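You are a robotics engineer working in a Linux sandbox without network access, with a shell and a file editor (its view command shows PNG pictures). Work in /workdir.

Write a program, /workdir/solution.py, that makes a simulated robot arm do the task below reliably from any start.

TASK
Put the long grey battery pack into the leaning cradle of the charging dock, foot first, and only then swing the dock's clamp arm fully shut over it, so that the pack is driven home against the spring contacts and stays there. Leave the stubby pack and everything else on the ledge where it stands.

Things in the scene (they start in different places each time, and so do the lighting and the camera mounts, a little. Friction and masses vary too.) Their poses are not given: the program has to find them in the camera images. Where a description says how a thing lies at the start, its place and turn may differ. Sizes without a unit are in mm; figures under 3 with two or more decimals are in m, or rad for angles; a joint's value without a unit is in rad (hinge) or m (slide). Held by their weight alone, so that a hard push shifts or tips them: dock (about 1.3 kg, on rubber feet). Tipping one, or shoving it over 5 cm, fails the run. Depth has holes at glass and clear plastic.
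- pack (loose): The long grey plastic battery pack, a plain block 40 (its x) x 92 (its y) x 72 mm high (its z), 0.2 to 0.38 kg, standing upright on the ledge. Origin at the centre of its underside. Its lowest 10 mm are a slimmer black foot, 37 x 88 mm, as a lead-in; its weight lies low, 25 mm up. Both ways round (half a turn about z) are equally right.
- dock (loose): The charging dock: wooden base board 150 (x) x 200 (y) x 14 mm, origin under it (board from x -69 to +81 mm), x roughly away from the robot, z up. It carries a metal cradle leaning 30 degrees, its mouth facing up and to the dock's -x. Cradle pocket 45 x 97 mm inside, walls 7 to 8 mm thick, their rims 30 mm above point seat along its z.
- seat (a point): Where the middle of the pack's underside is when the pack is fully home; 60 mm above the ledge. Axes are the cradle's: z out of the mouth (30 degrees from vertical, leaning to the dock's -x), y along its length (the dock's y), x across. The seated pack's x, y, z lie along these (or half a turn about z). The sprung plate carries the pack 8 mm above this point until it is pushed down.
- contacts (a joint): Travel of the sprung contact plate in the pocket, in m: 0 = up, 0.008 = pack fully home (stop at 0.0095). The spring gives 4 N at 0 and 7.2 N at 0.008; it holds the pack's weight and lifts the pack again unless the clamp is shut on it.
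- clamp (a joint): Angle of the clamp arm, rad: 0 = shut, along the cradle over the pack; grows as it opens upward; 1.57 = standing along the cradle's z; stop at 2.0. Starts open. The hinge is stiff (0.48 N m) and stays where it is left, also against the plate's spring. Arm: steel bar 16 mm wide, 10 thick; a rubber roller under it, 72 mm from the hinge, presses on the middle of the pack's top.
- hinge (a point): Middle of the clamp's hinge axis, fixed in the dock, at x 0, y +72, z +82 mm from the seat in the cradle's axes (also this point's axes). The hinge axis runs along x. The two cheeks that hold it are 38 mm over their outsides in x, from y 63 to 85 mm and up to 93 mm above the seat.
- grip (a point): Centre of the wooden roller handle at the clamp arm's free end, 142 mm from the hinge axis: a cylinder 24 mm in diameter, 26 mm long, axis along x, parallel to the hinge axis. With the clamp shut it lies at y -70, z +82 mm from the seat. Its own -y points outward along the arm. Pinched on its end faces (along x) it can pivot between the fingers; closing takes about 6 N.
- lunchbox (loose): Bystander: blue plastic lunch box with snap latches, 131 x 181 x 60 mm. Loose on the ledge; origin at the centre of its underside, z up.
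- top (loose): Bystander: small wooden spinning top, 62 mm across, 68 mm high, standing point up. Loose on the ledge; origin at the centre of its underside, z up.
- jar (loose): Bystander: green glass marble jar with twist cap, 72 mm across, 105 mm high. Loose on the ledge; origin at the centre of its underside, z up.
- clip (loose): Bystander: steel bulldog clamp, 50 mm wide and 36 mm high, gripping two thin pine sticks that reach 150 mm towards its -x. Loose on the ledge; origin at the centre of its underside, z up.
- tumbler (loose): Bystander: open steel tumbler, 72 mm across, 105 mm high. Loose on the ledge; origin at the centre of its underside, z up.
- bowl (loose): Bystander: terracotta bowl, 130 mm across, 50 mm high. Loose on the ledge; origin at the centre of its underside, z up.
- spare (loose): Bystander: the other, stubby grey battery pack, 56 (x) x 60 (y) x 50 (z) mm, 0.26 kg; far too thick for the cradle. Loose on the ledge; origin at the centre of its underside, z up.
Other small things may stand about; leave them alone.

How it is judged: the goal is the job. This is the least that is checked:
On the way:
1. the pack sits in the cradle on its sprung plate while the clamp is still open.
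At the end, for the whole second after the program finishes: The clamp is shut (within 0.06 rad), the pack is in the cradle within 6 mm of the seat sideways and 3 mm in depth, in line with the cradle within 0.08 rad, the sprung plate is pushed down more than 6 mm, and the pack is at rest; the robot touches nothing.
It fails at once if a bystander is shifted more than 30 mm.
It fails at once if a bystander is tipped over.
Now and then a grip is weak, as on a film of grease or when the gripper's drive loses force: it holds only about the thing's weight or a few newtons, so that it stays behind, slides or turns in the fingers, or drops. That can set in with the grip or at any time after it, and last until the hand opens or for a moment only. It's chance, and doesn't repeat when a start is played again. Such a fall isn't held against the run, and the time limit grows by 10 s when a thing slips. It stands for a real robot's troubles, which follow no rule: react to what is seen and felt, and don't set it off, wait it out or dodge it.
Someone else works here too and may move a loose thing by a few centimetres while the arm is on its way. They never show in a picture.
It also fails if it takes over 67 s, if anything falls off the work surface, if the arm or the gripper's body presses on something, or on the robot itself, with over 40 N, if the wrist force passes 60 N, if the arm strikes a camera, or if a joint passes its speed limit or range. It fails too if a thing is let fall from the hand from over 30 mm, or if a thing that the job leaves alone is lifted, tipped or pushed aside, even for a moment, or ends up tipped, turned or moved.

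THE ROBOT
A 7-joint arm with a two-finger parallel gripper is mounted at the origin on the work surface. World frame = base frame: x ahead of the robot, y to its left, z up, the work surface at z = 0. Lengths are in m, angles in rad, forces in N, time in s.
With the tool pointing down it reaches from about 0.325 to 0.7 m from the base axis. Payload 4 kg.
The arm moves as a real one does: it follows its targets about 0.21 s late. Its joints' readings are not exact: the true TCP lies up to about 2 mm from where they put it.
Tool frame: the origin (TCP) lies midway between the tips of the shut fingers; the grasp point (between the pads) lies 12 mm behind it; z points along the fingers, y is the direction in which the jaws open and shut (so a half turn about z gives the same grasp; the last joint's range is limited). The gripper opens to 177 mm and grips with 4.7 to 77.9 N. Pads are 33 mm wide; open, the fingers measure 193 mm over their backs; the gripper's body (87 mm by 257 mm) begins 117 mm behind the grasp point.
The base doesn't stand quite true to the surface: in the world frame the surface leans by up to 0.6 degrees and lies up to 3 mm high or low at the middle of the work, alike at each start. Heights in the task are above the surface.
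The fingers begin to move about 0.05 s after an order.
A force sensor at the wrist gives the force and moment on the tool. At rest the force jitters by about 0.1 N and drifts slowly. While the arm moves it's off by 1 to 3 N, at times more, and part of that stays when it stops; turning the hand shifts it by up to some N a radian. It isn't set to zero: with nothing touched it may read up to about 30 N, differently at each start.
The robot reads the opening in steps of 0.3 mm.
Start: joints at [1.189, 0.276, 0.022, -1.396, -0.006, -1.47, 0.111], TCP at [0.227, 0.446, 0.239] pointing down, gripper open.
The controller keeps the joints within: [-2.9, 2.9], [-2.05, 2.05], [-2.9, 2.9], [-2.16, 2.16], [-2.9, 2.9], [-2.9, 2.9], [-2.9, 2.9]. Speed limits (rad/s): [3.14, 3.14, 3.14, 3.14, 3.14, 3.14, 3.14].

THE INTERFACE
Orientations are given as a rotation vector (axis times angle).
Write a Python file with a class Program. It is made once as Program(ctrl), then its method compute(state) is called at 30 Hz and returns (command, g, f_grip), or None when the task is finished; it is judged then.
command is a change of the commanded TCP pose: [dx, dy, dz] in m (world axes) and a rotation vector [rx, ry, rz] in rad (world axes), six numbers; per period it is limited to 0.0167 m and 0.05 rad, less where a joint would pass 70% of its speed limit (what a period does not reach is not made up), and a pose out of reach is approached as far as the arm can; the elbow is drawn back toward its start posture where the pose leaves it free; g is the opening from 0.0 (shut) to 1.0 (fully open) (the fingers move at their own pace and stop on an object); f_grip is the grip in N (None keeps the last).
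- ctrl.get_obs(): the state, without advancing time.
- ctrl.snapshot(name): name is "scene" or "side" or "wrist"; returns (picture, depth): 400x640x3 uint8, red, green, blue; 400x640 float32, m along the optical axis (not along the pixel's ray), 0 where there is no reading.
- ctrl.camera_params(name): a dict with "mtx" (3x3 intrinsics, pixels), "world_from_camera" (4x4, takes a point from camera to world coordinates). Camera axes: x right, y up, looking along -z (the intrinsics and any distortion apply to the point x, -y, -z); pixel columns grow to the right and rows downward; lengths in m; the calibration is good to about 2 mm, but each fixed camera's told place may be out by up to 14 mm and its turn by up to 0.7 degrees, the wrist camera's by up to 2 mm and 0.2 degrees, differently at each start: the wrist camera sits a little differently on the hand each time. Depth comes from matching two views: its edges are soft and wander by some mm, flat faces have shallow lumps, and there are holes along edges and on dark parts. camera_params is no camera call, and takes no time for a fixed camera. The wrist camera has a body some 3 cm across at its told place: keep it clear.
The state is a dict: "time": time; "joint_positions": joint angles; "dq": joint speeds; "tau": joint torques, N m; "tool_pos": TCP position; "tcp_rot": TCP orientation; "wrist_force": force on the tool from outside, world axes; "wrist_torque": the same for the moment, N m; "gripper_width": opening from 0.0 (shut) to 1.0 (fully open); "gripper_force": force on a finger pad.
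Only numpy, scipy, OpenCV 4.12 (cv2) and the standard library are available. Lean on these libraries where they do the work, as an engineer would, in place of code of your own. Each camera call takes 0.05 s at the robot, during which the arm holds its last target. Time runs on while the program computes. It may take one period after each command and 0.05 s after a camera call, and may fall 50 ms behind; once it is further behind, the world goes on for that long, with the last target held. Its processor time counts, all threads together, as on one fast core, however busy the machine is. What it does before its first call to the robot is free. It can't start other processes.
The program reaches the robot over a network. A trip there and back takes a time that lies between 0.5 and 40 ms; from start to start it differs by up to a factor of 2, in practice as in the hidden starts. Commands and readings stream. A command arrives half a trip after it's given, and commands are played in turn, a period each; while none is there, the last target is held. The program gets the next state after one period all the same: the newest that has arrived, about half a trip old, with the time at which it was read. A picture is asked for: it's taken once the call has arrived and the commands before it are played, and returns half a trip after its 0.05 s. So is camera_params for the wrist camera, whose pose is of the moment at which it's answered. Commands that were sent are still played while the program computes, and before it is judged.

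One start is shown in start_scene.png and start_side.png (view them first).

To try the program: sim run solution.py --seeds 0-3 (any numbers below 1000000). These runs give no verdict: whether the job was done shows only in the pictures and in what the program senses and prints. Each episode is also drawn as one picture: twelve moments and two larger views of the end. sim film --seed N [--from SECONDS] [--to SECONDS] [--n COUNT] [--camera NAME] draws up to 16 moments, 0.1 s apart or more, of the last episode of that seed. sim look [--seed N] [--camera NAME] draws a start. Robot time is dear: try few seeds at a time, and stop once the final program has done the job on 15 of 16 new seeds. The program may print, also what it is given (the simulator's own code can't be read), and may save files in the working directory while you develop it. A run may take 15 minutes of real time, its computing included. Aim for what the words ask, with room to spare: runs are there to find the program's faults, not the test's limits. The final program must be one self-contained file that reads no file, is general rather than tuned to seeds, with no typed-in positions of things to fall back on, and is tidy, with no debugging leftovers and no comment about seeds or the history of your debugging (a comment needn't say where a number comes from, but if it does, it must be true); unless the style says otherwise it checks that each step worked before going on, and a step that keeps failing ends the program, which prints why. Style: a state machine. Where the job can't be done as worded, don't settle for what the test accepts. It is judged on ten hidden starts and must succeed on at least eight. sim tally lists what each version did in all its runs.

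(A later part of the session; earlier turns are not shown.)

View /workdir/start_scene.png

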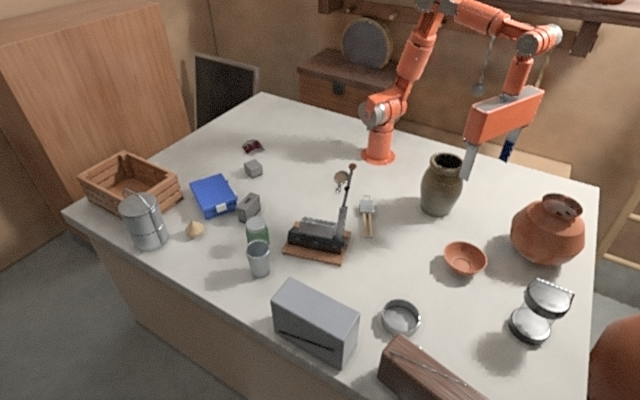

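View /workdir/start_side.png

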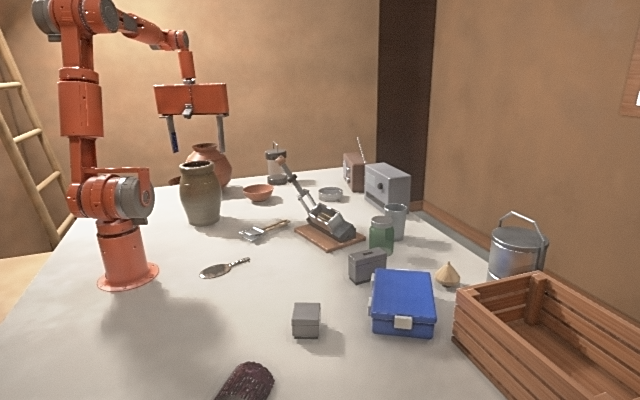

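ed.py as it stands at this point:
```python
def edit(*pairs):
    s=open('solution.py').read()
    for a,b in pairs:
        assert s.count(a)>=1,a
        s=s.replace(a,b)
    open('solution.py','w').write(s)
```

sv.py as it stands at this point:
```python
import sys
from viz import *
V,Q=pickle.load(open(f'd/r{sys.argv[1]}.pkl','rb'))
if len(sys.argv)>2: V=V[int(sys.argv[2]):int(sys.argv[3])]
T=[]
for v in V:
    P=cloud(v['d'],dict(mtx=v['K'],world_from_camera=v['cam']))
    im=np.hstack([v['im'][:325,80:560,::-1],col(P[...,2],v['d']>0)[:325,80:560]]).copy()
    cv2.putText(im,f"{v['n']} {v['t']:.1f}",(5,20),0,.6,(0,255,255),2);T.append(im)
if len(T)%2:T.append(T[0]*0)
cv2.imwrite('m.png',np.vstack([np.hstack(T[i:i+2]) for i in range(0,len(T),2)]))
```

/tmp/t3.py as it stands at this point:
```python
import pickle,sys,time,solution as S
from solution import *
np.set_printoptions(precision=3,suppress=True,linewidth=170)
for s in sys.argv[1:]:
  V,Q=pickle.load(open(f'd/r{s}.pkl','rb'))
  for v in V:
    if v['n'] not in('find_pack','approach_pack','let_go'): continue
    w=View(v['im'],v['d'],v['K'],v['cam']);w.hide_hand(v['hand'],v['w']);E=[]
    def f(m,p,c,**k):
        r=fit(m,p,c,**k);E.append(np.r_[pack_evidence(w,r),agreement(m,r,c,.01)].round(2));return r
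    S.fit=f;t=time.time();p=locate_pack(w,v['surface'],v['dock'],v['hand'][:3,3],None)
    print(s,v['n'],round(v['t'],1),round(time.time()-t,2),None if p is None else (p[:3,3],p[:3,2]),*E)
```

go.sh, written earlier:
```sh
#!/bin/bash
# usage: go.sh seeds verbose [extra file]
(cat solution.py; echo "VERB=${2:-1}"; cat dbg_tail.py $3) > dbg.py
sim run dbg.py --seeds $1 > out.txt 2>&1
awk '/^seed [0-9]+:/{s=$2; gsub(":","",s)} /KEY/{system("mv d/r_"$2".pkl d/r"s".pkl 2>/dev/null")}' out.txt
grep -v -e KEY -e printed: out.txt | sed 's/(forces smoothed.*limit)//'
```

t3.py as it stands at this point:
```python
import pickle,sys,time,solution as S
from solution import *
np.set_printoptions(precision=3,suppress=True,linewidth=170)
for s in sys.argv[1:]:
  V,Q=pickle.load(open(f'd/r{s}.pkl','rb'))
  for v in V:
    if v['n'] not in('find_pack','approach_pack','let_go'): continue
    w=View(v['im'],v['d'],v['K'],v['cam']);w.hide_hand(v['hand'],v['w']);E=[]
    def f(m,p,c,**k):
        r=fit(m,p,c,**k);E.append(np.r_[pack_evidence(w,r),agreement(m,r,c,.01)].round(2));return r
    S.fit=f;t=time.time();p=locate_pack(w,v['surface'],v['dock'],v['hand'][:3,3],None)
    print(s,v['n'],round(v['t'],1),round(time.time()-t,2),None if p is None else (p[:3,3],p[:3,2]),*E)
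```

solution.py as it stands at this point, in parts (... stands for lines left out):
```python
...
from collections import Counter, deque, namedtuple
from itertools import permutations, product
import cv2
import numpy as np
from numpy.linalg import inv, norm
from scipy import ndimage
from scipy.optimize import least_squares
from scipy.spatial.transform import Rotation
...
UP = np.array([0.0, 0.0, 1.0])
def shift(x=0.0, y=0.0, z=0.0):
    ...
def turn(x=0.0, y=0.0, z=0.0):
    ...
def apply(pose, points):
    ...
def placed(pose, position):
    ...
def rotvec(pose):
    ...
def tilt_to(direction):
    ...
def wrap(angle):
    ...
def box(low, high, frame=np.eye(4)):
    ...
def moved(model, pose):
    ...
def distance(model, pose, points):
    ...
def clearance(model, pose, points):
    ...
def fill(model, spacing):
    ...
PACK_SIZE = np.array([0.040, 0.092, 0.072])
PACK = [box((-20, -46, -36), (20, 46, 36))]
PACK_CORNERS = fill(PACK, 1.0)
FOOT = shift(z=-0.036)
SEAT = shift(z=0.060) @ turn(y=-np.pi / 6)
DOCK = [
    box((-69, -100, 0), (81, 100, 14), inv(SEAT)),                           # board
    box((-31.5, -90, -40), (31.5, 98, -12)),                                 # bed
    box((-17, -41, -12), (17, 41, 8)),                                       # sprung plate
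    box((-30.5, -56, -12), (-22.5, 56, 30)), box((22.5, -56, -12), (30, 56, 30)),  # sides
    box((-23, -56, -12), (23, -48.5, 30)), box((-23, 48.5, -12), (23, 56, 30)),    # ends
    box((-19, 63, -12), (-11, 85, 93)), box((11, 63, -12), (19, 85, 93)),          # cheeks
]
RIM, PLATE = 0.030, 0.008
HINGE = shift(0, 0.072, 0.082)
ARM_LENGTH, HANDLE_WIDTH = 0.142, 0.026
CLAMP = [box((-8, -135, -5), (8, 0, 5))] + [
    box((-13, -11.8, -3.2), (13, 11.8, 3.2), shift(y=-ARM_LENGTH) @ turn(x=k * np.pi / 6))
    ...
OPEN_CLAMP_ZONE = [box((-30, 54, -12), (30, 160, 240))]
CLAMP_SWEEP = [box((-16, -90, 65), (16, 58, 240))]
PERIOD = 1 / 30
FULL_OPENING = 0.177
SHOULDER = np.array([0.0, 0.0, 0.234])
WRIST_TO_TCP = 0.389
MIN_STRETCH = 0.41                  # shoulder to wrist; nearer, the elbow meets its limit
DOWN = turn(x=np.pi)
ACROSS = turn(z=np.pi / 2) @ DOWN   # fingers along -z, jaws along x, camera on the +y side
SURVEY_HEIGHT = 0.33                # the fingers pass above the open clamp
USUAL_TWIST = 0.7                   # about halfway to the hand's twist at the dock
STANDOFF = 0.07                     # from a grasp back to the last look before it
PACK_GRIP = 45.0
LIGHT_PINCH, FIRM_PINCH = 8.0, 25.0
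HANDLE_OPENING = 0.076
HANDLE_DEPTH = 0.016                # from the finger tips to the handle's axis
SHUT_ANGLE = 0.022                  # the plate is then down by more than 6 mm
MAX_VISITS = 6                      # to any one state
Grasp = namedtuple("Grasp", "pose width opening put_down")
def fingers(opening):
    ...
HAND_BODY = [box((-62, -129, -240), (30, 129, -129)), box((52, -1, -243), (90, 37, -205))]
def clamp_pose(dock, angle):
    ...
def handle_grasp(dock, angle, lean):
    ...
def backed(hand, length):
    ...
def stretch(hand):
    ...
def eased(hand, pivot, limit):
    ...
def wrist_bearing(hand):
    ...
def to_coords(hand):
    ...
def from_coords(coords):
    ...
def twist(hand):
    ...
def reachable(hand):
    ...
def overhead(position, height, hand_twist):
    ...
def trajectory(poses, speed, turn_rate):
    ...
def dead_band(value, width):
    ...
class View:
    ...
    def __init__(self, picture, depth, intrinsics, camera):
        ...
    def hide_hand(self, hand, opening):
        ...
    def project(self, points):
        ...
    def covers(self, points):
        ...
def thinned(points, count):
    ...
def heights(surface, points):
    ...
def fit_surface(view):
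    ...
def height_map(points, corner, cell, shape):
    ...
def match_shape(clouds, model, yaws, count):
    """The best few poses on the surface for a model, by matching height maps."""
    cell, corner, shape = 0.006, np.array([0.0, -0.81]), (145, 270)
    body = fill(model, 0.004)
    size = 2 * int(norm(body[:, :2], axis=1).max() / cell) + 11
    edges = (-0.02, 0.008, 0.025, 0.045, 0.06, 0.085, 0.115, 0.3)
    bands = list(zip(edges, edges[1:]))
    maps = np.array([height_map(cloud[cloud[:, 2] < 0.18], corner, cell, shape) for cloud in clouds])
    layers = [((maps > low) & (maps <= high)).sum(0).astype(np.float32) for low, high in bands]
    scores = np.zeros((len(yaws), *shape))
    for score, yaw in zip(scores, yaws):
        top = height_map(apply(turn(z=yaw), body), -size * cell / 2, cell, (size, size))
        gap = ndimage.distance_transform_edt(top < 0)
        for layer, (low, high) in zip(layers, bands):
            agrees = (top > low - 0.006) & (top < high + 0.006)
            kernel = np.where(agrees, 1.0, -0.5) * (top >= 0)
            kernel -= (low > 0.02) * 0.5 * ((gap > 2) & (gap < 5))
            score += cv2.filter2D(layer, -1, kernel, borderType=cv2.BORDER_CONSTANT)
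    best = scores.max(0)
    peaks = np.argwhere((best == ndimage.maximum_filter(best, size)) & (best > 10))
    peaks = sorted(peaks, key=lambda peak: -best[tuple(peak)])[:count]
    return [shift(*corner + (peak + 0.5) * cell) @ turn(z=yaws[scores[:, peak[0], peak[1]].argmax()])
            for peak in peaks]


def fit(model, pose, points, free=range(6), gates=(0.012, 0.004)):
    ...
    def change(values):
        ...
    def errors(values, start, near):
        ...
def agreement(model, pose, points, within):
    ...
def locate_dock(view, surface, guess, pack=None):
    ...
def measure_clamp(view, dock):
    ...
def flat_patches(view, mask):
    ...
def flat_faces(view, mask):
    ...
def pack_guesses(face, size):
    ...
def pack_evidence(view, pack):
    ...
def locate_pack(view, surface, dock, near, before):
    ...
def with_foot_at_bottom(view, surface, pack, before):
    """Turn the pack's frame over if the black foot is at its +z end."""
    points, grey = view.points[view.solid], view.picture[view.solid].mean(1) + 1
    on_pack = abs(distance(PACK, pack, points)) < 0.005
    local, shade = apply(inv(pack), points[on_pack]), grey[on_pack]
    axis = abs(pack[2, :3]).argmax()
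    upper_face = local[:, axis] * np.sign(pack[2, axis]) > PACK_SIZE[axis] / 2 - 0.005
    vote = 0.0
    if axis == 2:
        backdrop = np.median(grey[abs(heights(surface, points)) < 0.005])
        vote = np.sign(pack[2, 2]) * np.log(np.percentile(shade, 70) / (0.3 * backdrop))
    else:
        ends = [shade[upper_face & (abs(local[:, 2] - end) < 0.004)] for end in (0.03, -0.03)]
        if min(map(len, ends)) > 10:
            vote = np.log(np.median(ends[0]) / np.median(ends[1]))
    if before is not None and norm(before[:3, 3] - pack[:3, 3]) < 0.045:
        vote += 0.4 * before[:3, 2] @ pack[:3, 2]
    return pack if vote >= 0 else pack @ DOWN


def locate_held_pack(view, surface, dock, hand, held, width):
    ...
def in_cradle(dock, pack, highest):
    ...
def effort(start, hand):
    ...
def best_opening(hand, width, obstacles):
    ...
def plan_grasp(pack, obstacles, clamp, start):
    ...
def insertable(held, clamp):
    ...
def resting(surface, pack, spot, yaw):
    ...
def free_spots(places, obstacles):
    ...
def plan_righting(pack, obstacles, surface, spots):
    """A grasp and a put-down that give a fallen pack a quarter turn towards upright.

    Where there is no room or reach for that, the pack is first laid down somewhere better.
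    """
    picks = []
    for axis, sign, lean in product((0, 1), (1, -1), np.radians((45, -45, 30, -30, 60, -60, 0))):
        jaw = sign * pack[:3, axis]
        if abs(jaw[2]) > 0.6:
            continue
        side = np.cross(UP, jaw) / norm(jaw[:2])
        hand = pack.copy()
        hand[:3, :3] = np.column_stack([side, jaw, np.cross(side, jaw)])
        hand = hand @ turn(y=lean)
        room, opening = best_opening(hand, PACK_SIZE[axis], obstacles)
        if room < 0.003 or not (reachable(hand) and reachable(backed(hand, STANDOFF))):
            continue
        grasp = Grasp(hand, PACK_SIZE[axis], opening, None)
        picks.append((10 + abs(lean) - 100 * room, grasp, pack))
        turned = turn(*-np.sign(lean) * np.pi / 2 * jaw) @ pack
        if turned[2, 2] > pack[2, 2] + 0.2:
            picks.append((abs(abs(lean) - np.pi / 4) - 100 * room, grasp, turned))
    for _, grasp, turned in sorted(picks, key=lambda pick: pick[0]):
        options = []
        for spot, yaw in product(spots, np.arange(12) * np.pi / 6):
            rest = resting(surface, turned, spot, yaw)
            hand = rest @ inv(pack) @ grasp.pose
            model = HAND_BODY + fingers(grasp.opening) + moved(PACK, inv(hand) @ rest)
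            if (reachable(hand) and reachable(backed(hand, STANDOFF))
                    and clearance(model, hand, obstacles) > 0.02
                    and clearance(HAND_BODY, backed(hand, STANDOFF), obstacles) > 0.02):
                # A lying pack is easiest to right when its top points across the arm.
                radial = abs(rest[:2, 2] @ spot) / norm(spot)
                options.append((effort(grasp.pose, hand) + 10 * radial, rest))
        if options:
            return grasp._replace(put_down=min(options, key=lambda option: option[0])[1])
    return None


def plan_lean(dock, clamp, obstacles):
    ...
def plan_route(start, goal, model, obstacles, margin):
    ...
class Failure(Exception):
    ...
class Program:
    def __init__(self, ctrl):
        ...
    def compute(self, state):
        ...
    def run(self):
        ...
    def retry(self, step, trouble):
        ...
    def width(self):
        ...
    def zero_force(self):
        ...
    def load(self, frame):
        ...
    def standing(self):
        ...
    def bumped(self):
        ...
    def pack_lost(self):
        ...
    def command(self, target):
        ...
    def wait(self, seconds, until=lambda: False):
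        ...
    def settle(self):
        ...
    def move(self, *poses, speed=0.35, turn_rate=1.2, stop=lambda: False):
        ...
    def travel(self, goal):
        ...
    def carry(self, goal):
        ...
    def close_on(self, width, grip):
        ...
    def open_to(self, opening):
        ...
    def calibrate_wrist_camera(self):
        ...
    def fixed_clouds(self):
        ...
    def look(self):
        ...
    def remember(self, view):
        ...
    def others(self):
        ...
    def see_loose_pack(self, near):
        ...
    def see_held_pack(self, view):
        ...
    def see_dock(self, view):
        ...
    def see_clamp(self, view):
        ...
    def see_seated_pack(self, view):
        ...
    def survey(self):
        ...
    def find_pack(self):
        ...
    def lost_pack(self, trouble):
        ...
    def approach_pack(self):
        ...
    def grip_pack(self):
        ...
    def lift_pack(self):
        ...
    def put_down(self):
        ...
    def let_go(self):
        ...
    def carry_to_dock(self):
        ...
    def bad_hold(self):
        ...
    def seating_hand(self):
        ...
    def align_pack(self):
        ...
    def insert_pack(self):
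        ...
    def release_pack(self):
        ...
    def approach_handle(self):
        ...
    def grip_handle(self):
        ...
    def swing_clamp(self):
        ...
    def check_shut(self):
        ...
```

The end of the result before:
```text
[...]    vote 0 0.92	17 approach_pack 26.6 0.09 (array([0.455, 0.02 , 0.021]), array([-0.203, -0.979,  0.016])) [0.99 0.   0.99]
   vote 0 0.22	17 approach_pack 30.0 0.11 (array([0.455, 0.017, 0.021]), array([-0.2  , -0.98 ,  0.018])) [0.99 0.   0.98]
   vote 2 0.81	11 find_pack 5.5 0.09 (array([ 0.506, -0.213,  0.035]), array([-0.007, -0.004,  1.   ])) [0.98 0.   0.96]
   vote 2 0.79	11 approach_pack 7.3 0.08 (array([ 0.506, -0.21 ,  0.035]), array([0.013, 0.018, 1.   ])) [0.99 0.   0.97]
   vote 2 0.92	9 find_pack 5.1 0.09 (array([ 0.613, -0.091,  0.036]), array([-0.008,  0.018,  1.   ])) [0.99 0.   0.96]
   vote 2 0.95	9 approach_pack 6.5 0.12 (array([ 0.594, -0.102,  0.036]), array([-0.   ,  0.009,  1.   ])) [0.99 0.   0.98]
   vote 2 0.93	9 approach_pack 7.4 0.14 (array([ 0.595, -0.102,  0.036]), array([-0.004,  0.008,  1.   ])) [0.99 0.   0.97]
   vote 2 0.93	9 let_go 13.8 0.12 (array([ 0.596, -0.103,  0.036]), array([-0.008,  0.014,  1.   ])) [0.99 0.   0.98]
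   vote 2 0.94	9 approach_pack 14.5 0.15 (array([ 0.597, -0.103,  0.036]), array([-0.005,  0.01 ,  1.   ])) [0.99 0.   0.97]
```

```bash
cd /workdir; python3 - <<'E'
from ed import edit
edit(("(0.3 * backdrop)","(0.43 * backdrop)"),
("    if before is not None and norm(before","    if before is None:\n        vote += pack[2, 2]          # it starts upright\n    elif norm(before"))
E
./go.sh 13,14,16,17,19,20 1 inj.py | grep -v -e survey -e grip_ -e release -e approach_handle -e swing -e drawn
```

```text
seed 13: ran (52.9 s, 1.24 s of it while the program computed)
  peaks : {'wrist_N': 18.91, 'joint_speed': 0.57}; upsets: ['pack was moved 32 mm at 4.5 s']
    5.6 find_pack pack [ 483.2 -297.7   36.1   -0.2    0.5   71.8] None [0.97]
    7.3 approach_pack pack [ 483.  -297.1   37.    -0.2    0.5   72. ] 0.064 [0.98]
    10.4 lift_pack held [-0.2  0.   4.7] 0.004 w 0.0399 [0.99]
    INJECT drop at 12.8083 [0.5493 0.0654 0.1849] 0.23050988919129106
    13.9 s: the pack fell from the hand; going on with find_pack.
    13.9 carry_to_dock dock [640.9 283.2  -5.5  -0.4   0.2  -8.2] clamp 1.74 []
    15.6 find_pack pack [517.2 212.6  42.4 -77.7 -54.1  54.8] 0.064 [0.98]
    18.4 approach_pack pack [520.6 213.3  44.6 -77.3 -54.9  55.6] 0.064 [0.98]
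    21.8 lift_pack held [ 0.  0. -0.] 0.864 w 0.0399 [0.99]
    26.7 put_down held [-3.9  0.   0.8] 0.885 w 0.0399 [0.99]
    28.5 let_go pack [416.4 314.3  32.5  -0.4   0.3   9.6] 0.064 [0.98]
    30.5 approach_pack pack [416.3 313.4  33.6  -0.4   0.3  11. ] 0.064 [0.97]
    33.7 lift_pack held [15.3  0.   3.4] -0.003 w 0.0399 [0.99]
    35.7 carry_to_dock dock [642.5 283.5  -3.7  -0.4   0.2  -8.2] clamp 1.74 [0.99, 0.94, '[2.2 0.6 0.8 0. ]']
    37.1 align_pack held [15.2  0.   3.4] -0.004 w 0.0399 [0.99, 0.88, '[ 0.3 -0.2 -0.1  0.5]']
    39.0 insert_pack load [-0.7 -1.   4.7] w 0.0399 bodyclear 0.064 cam 0.023 []
    51.4 check_shut dock [642.4 283.4  -3.9  -0.4   0.2  -7.9] clamp 0.009 foot [-0.3 -0.8  1.1 -0.3  0.5  0.5] [0.86, '[-0.4  1.7  1.5 -0. ]', 0.93]
    Done: the pack is home and the clamp is shut.
    qmax [1.19 0.74 0.28 2.06 1.06 1.85 2.48]
seed 14: stopped at 67.00 s: out of time (67.0 s, 1.52 s of it while the program computed)
  peaks : {'wrist_N': 20.13, 'joint_speed': 0.46}
    6.2 find_pack pack [ 535.5 -419.5   38.2    0.1    0.5  101.4] None [0.98]
    7.5 approach_pack pack [ 535.5 -420.1   38.5    0.1    0.5  101.4] 0.064 [0.97]
    10.8 lift_pack held [0.2 0.  3.4] -0.000 w 0.0399 [0.99]
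    INJECT drop at 12.6333 [ 0.5157 -0.1692  0.1706] 0.26450533870078535
    14.3 s: the pack fell from the hand; going on with find_pack.
    14.3 carry_to_dock dock [563.2  82.5  -1.   -0.3   0.3  -6.2] clamp 1.869 []
    15.9 find_pack pack [584.1 -59.   45.6  60.6  82.   81.3] 0.064 [0.96]
    17.3 approach_pack pack [582.8 -58.3  45.7  60.1  82.6  81.9] 0.056 [0.98]
    20.5 lift_pack held [-0.   0.  -0.5] 1.000 w 0.0399 [0.99]
    25.6 put_down held [ 0.2  0.  -0.5] 1.000 w 0.0399 [0.99]
    27.4 let_go pack [ 386.2 -369.1   49.1   40.6  102.5  101.8] 0.056 [0.98]
    31.2 approach_pack pack [ 389.3 -366.1   47.4   40.1  102.9  102.2] 0.064 [0.98]
    34.4 lift_pack held [-0.   0.   0.7] -0.711 w 0.0399 [0.98]
    38.8 put_down held [0.3 0.  0.8] -0.712 w 0.0399 [0.98]
    40.5 let_go pack [ 385.6 -369.5   40.9    0.3    0.5  137.1] 0.064 [0.98]
    42.4 approach_pack pack [ 386.1 -368.3   39.2    0.3    0.5  136.7] 0.064 [0.98]
    45.5 lift_pack held [1.9 0.  2.7] -0.002 w 0.0399 [0.99]
    50.5 carry_to_dock dock [565.4  80.1  -0.7  -0.3   0.3  -6.4] clamp 1.869 [0.99, 0.95, '[ 2.2 -2.1 -1.  -0.3]']
    52.0 align_pack held [1.8 0.  2.6] -0.002 w 0.0399 [0.99, 0.86, '[ 0.8  0.  -0.5  0.7]']
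    53.8 insert_pack load [-0.8 -0.   4.2] w 0.0399 bodyclear 0.059 cam 0.029 []
    qmax [1.41 0.9  0.57 2.16 0.63 1.7  2.29]
    qmax [1.41 0.9  0.57 2.16 0.63 1.7  2.29]
seed 16: ran (52.15 s, 1.25 s of it while the program computed)
  peaks : {'wrist_N': 18.69, 'joint_speed': 0.57}; upsets: ['pack was moved 20 mm at 4.9 s']
    5.9 find_pack pack [ 455.2 -279.9   39.8    0.3    0.7  131.9] None [0.95]
    7.4 approach_pack pack [ 456.8 -281.3   39.7    0.3    0.7  131.2] 0.056 [0.97]
    10.6 lift_pack held [0.1 0.  3.7] 0.000 w 0.0399 [0.99]
    INJECT drop at 11.975 [ 0.5273 -0.117   0.1443] 0.2200241576810975
    12.9 s: the pack fell from the hand; going on with find_pack.
    12.9 carry_to_dock dock [642.1  86.1   0.6  -0.4   0.4  -5. ] clamp 1.838 []
    14.5 find_pack pack [ 510.7  -33.6   21.7  108.4   31.2 -109.4] 0.056 [0.96]
    16.1 approach_pack pack [ 511.8  -33.6   20.1  108.3   31.3 -109.4] 0.11599999999999999 [0.98]
    19.3 lift_pack held [2.2 0.  1.2] -0.853 w 0.0915 [0.99]
    23.7 put_down held [2.5 0.  1.2] -0.852 w 0.0915 [0.99]
    25.5 let_go pack [ 359.2 -183.5   40.5   -0.7   -0.2 -117.7] 0.11599999999999999 [0.99]
    28.2 approach_pack pack [ 357.8 -183.1   39.8   -0.7   -0.2 -117.1] 0.064 [0.98]
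    31.4 lift_pack held [ 1.9 -0.   3.1] -0.002 w 0.0399 [0.99]
    34.3 carry_to_dock dock [646.2  85.7   0.3  -0.4   0.4  -6.7] clamp 1.838 [0.99, 0.95, '[ 3.5  0.  -2.3 -1.5]']
    35.8 align_pack held [ 1.9 -0.   3.1] -0.004 w 0.0399 [0.99, 0.87, '[ 0.5  0.5 -0.4  0.2]']
    37.7 insert_pack load [-0.8 -0.1  4.2] w 0.0399 bodyclear 0.052 cam 0.021 []
    50.7 check_shut dock [644.7  85.1   0.4  -0.4   0.4  -5.9] clamp -0.001 foot [-0.1 -1.   0.2  0.2  0.4  0.6] [0.87, '[-1.2  0.9  0.6  0.6]', 0.92]
    Done: the pack is home and the clamp is shut.
    qmax [1.19 0.83 0.4  2.07 0.81 1.78 1.51]
seed 17: ran (66.95 s, 1.48 s of it while the program computed)
  peaks : {'wrist_N': 17.45, 'joint_speed': 0.64}
    5.8 find_pack pack [ 396.4 -223.5   39.7   -0.3    0.5   38.7] None [0.97]
    7.9 approach_pack pack [ 397.1 -223.2   39.7   -0.3    0.5   39.2] 0.064 [0.98]
    11.0 lift_pack held [ 0.1 -0.   4.7] 0.006 w 0.0399 [0.99]
    INJECT drop at 14.375 [0.5741 0.0532 0.1799] 0.09041522657582157
    15.2 s: the pack fell from the hand; going on with find_pack.
    15.2 carry_to_dock dock [639.2 135.2  -0.1  -0.4   0.4  -4.5] clamp 1.957 []
    16.8 find_pack pack [ 457.9   28.9   21.3  105.9   34.6 -106.8] 0.064 [0.97]
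    18.3 approach_pack pack [ 458.9   27.8   21.4  106.7   33.6 -107.6] 0.11599999999999999 [0.98]
    21.5 lift_pack held [ 0.6  0.  -0.1] -1.000 w 0.0918 [0.98]
    25.3 put_down held [ 0.7  0.  -0.1] -1.000 w 0.0918 [0.98]
    27.2 let_go pack [ 397.2 -173.2   23.1   85.8   56.3  -86.7] 0.11599999999999999 [0.97]
    30.9 approach_pack pack [ 396.5 -173.    22.7   85.8   56.3  -86.7] 0.11599999999999999 [0.99]
    34.2 lift_pack held [-0.1 -0.  -0.6] 0.700 w 0.0915 [0.98]
    38.7 put_down held [-0.3 -0.  -0.6] 0.699 w 0.0915 [0.98]
    40.5 let_go pack [ 297.7 -272.5   39.9   -0.2    0.6   67. ] 0.11599999999999999 [0.99]
    43.0 approach_pack pack [ 296.9 -273.9   40.7   -0.2    0.6   66.9] 0.064 [0.97]
    46.1 lift_pack held [0.7 0.  7.7] -0.004 w 0.0399 [0.99]
    49.1 carry_to_dock dock [639.9 135.8   0.1  -0.4   0.4  -4.1] clamp 1.957 [0.99, 0.95, '[ 0.6  0.6 -0.2  0.3]']
    50.5 align_pack held [0.6 0.  7.8] -0.004 w 0.0399 [0.99, 0.85, '[ 0.5  0.2 -0.4  0.3]']
    52.4 insert_pack load [-0.6 -0.3  4.1] w 0.0399 bodyclear 0.065 cam 0.042 []
    qmax [1.19 0.65 0.3  2.15 0.72 1.78 2.54]
    65.5 check_shut dock [638.2 135.    0.2  -0.4   0.4  -2.9] clamp 0.001 foot [-0.8 -0.6  0.6  0.   0.5 -0.4] [0.87, '[-1.2 -0.   0.7  1.2]', 0.94]
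    Done: the pack is home and the clamp is shut.
    qmax [1.19 0.65 0.3  2.15 0.72 1.78 2.54]
seed 19: ran (38.83 s, 1.12 s of it while the program computed)
  peaks : {'wrist_N': 19.36, 'joint_speed': 0.59}
    5.5 find_pack pack [ 534.1 -180.3   37.3   -0.3    0.3    3.9] None [0.95]
    7.8 approach_pack pack [ 536.  -181.9   37.3   -0.3    0.3    3.1] 0.064 [0.96]
    11.0 lift_pack held [-0.5  0.   4.7] 0.002 w 0.0399 [0.99]
    INJECT drop at 12.3 [ 0.5292 -0.0619  0.1689] 0.19366658605736214
    13.6 s: the pack fell from the hand; going on with find_pack.
    13.6 carry_to_dock dock [594.3 111.8  -0.3  -0.3   0.2 -15. ] clamp 1.812 []
    15.0 find_pack pack [518.9 -36.1  36.4   0.4   0.5 171.2] 0.064 [0.97]
    16.5 approach_pack pack [520.1 -36.9  36.5   0.3   0.5 170.2] 0.064 [0.98]
    19.6 lift_pack held [0.9 0.  3.6] -0.002 w 0.0399 [0.99]
    21.5 carry_to_dock dock [595.8 110.1  -0.3  -0.3   0.2 -15. ] clamp 1.812 [0.99, 0.94, '[ 1.7 -1.2 -0.9 -0. ]']
    23.0 align_pack held [0.9 0.  3.6] -0.002 w 0.0399 [0.99, 0.86, '[ 0.1  0.6 -0.5  0.4]']
    24.9 insert_pack load [-0.4 -0.9  3.1] w 0.0399 bodyclear 0.055 cam 0.023 []
    37.4 check_shut dock [594.5 109.8  -0.4  -0.3   0.2 -14. ] clamp 0.0 foot [-0.4 -1.2  0.4 -0.1  0.4  0.3] [0.87, '[-0.2 -0.2  0.9  0.6]', 0.94]
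    Done: the pack is home and the clamp is shut.
    qmax [1.19 0.55 0.32 2.12 0.63 1.72 1.83]
seed 20: ran (18.12 s, 0.92 s of it while the program computed)
  peaks : {'wrist_N': 5.74, 'joint_speed': 0.37}; upsets: ['pack was moved 26 mm at 6.0 s']
    5.3 s: the pack isn't where it was looked for; going on with find_pack.
    5.3 find_pack pack None None []
    7.0 find_pack pack [ 371.8 -206.1   39.1    0.     0.6   65.3] None [0.95]
    8.6 approach_pack pack [ 373.1 -204.4   39.1    0.     0.6   64.1] 0.064 [0.98]
    11.7 lift_pack held [0.3 0.  3.8] 0.000 w 0.0399 [0.99]
    INJECT drop at 14.1583 [ 0.5647 -0.0587  0.1524] 0.09055482803755646
    15.0 s: the pack fell from the hand; going on with find_pack.
    15.0 carry_to_dock dock [627.5  30.3  -0.3  -0.3   0.5   0.8] clamp 1.601 []
    16.7 find_pack pack [ 477.7  -58.5   21.2  125.5    2.1 -126.6] 0.064 [0.91]
    Stopped in approach_pack: the pack can't be gripped without touching something else.
    qmax [1.19 0.73 0.27 1.98 0.09 1.74 1.57]
6 run
```

```bash
cd /workdir; python3 sv.py 20; python3 t3.py 20; cat > t4.py <<'E'
import pickle
from solution import *
np.set_printoptions(precision=2,suppress=True,linewidth=170)
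for s in range(24):
    L=pickle.load(open(f'd/s{s}.pkl','rb'))
    class C:
        def snapshot(s,n): return L[n][:2]
        def camera_params(s,n): return L[n][2]
    c=Program(C()).fixed_clouds()
    print(s,*[p[:2,3] for p in match_shape(c, moved(PACK, inv(FOOT)), np.radians(np.arange(0, 180, 15)), 3)])
E
python3 t4.py
```

View /workdir/m.png

```text
20 find_pack 5.3 0.08 None [0.18 0.24 0.69] [0.28 0.46 0.69]
20 find_pack 7.0 0.07 (array([ 0.372, -0.206,  0.039]), array([0.007, 0.   , 1.   ])) [0.99 0.   0.95]
20 approach_pack 8.6 0.08 (array([ 0.373, -0.204,  0.039]), array([0.01 , 0.014, 1.   ])) [0.99 0.   0.98]
20 find_pack 16.7 0.08 (array([ 0.478, -0.059,  0.021]), array([-0.999, -0.037,  0.023])) [0.99 0.   0.91]
0 [ 0.7  -0.31] [ 0.38 -0.37] [0.63 0.04]
1 [ 0.47 -0.32] [ 0.68 -0.35] [0.66 0.22]
2 [ 0.49 -0.38] [ 0.74 -0.29] [0.54 0.05]
3 [ 0.56 -0.25] [ 0.79 -0.3 ] [0.57 0.21]
4 [ 0.41 -0.24] [ 0.73 -0.37] [0.61 0.22]
5 [ 0.54 -0.19] [0.55 0.05] [ 0.77 -0.35]
6 [ 0.48 -0.1 ] [ 0.75 -0.25] [ 0.72 -0.36]
7 [ 0.49 -0.29] [0.62 0.24] [0.6  0.14]
8 [ 0.51 -0.25] [ 0.73 -0.34] [0.57 0.22]
9 [ 0.6  -0.09] [ 0.72 -0.33] [0.53 0.12]
10 [ 0.43 -0.33] [ 0.77 -0.24] [0.59 0.08]
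11 [ 0.51 -0.22] [ 0.7  -0.33] [0.5  0.21]
12 [ 0.42 -0.08] [ 0.72 -0.21] [0.63 0.14]
13 [ 0.49 -0.27] [ 0.74 -0.22] [0.67 0.33]
14 [ 0.53 -0.42] [ 0.75 -0.26] [0.57 0.12]
15 [ 0.47 -0.31] [ 0.78 -0.24] [0.6  0.33]
16 [ 0.44 -0.27] [ 0.72 -0.27] [0.65 0.1 ]
17 [ 0.39 -0.23] [ 0.78 -0.3 ] [ 0.77 -0.41]
18 [ 0.49 -0.12] [ 0.5  -0.12] [ 0.78 -0.34]
19 [ 0.53 -0.18] [ 0.78 -0.27] [0.6  0.16]
20 [ 0.73 -0.35] [ 0.39 -0.23] [0.63 0.06]
21 [ 0.56 -0.14] [ 0.72 -0.26] [0.69 0.03]
22 [ 0.34 -0.23] [ 0.71 -0.39] [0.61 0.21]
23 [ 0.49 -0.12] [ 0.67 -0.01] [ 0.73 -0.25]
```

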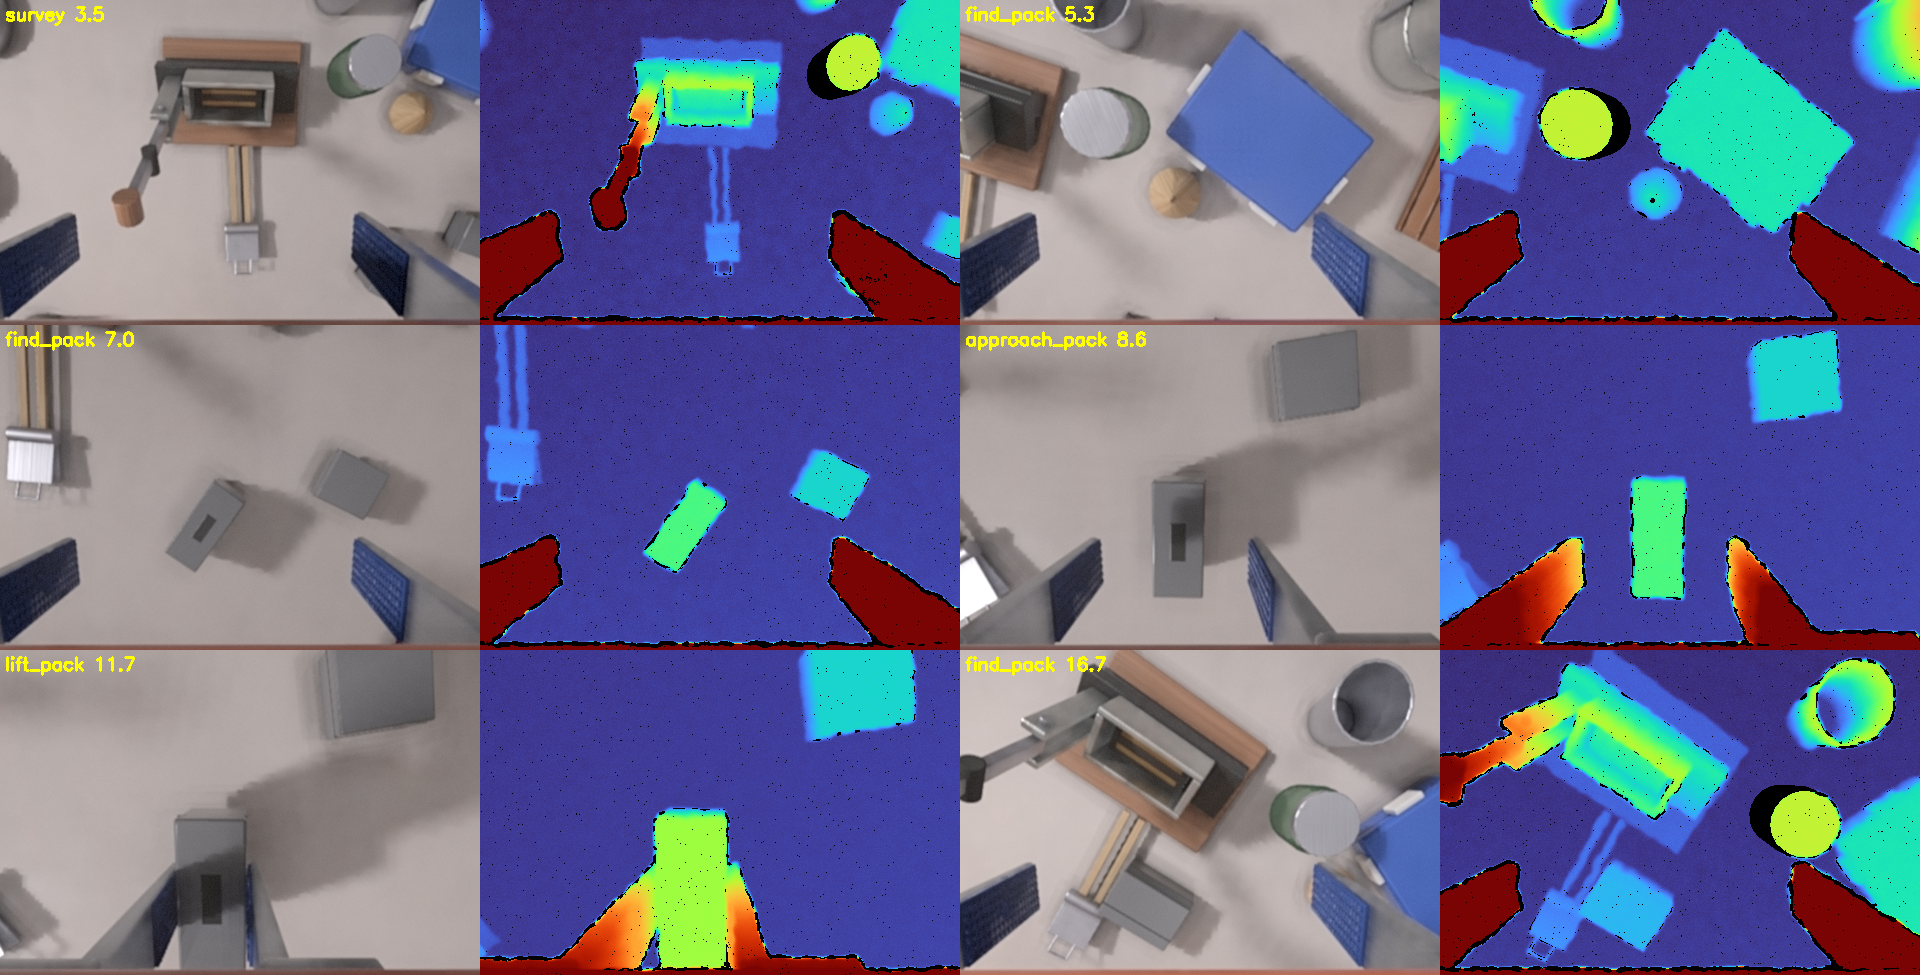

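```bash
cd /workdir; python3 - <<'E'
from ed import edit
edit(("0.045, 0.06, 0.085","0.045, 0.064, 0.085"),
("    for axis, sign, lean in product((0, 1), (1, -1), np.radians((45, -45, 30, -30, 60, -60, 0))):",
"    holds = [(lean, 0.0) for lean in np.radians((45, -45, 30, -30, 60, -60, 0))]\n    for axis, sign, (lean, aside) in product(range(3), (1, -1), holds + [(0, 0.02), (0, -0.02)]):"),
("hand = hand @ turn(y=lean)","hand = hand @ shift(aside, 0, -0.002) @ turn(y=lean)"),
("10 + abs(lean) - 100 * room","10 + abs(lean) + 20 * abs(aside) - 100 * room"))
E
cat > t5.py <<'E'
import pickle,sys,time,solution as S,collections
from solution import *
np.set_printoptions(precision=2,suppress=True,linewidth=170)
V,Q=pickle.load(open('d/r20.pkl','rb'));v=V[-1]
p=Program(None);p.obstacles=v['obs'];p.surface=v['surface'];p.dock=v['dock']
w=View(v['im'],v['d'],v['K'],v['cam']);w.hide_hand(v['hand'],v['w']);p.look=lambda:w
p.see_loose_pack(v['hand'][:3,3]);t=time.time();g=plan_righting(p.pack,p.others(),p.surface,free_spots([p.pack[:3,3],v['home']],p.others()));print(g,time.time()-t,len(p.obstacles))
rng=np.random.default_rng(0);R=collections.defaultdict(list);A=[]
S.agreement=lambda *a:(A.append(agreement(*a)),A[-1])[1]
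for s in (2,6,10,11,12,13,16,19):
  V,Q=pickle.load(open(f'd/r{s}.pkl','rb'))
  for v in V:
    if v['n'] not in('carry_to_dock','align_pack','approach_handle','check_shut'): continue
    w=View(v['im'],v['d'],v['K'],v['cam']);w.hide_hand(v['hand'],v['w'])
    held=v['n'] in('carry_to_dock','align_pack')
    pk=v['hand']@v['held'] if held else v['pack']
    d0=locate_dock(w,v['surface'],v['dock'],pk)
    for k in range(3):
        a=rng.uniform(0,6.3);M=shift(*d0[:3,3]+.035*np.r_[np.cos(a),np.sin(a),0])@turn(z=rng.uniform(-.15,.15))@shift(*-d0[:3,3])
        d=locate_dock(w,v['surface'],M@d0,pk if held else M@pk)
        R[v['n']].append((-1 if d is None else norm((d-d0)[:3,3])*1e3,A[-1]))
for k in R: print(k,np.array(R[k]).T,sep='\n')
E
python3 t5.py
```

```text
Grasp(pose=array([[ 0.04, -1.  , -0.01,  0.48],
       [-1.  , -0.04, -0.  , -0.06],
       [ 0.  ,  0.01, -1.  ,  0.02],
       [ 0.  ,  0.  ,  0.  ,  1.  ]]), width=np.float64(0.072), opening=np.float64(0.096), put_down=array([[-0.01,  0.88, -0.47,  0.37],
       [-0.  , -0.47, -0.88, -0.16],
       [-1.  , -0.01,  0.01,  0.02],
       [ 0.  ,  0.  ,  0.  ,  1.  ]])) 0.15998482704162598 16317
carry_to_dock
[[0.18 0.21 0.11 0.2  0.17 0.12 0.14 0.12 0.13 0.11 0.06 0.08 0.07 0.06 0.09 0.16 0.07 0.16 0.18 0.33 0.23 0.15 0.13 0.09]
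 [0.93 0.92 0.92 0.94 0.93 0.94 0.95 0.94 0.94 0.92 0.92 0.92 0.94 0.94 0.94 0.94 0.94 0.94 0.95 0.95 0.95 0.94 0.94 0.94]]
align_pack
[[0.12 0.36 0.24 0.14 0.26 0.36 0.22 0.03 0.05 0.33 0.35 0.17 0.19 0.13 0.3  0.17 0.51 0.38 0.42 0.43 0.41 0.34 0.07 0.53]
 [0.84 0.83 0.84 0.85 0.88 0.86 0.88 0.87 0.9  0.86 0.86 0.87 0.87 0.87 0.86 0.88 0.88 0.88 0.86 0.86 0.89 0.86 0.86 0.86]]
approach_handle
[[0.1  0.06 0.21 0.14 0.21 0.39 0.42 0.21 0.4  0.52 0.23 0.45 0.12 0.27 0.28 0.1  0.3  0.23 0.23 0.17 0.17 0.08 0.1  0.09]
 [0.87 0.88 0.88 0.9  0.9  0.9  0.86 0.86 0.87 0.87 0.86 0.87 0.87 0.87 0.87 0.87 0.87 0.87 0.83 0.83 0.86 0.86 0.87 0.85]]
check_shut
[[ 1.27 -1.   -1.   -1.    1.85  3.72  1.2   0.33  0.43 -1.   -1.   -1.    0.46  0.41  0.18  0.16  0.05  0.24  0.69  0.76  0.68  0.39  0.36  0.31]
 [ 0.88  0.66  0.75  0.63  0.8   0.92  0.91  0.9   0.84  0.63  0.64  0.65  0.85  0.82  0.83  0.83  0.83  0.83  0.86  0.84  0.91  0.83  0.84  0.9 ]]
```

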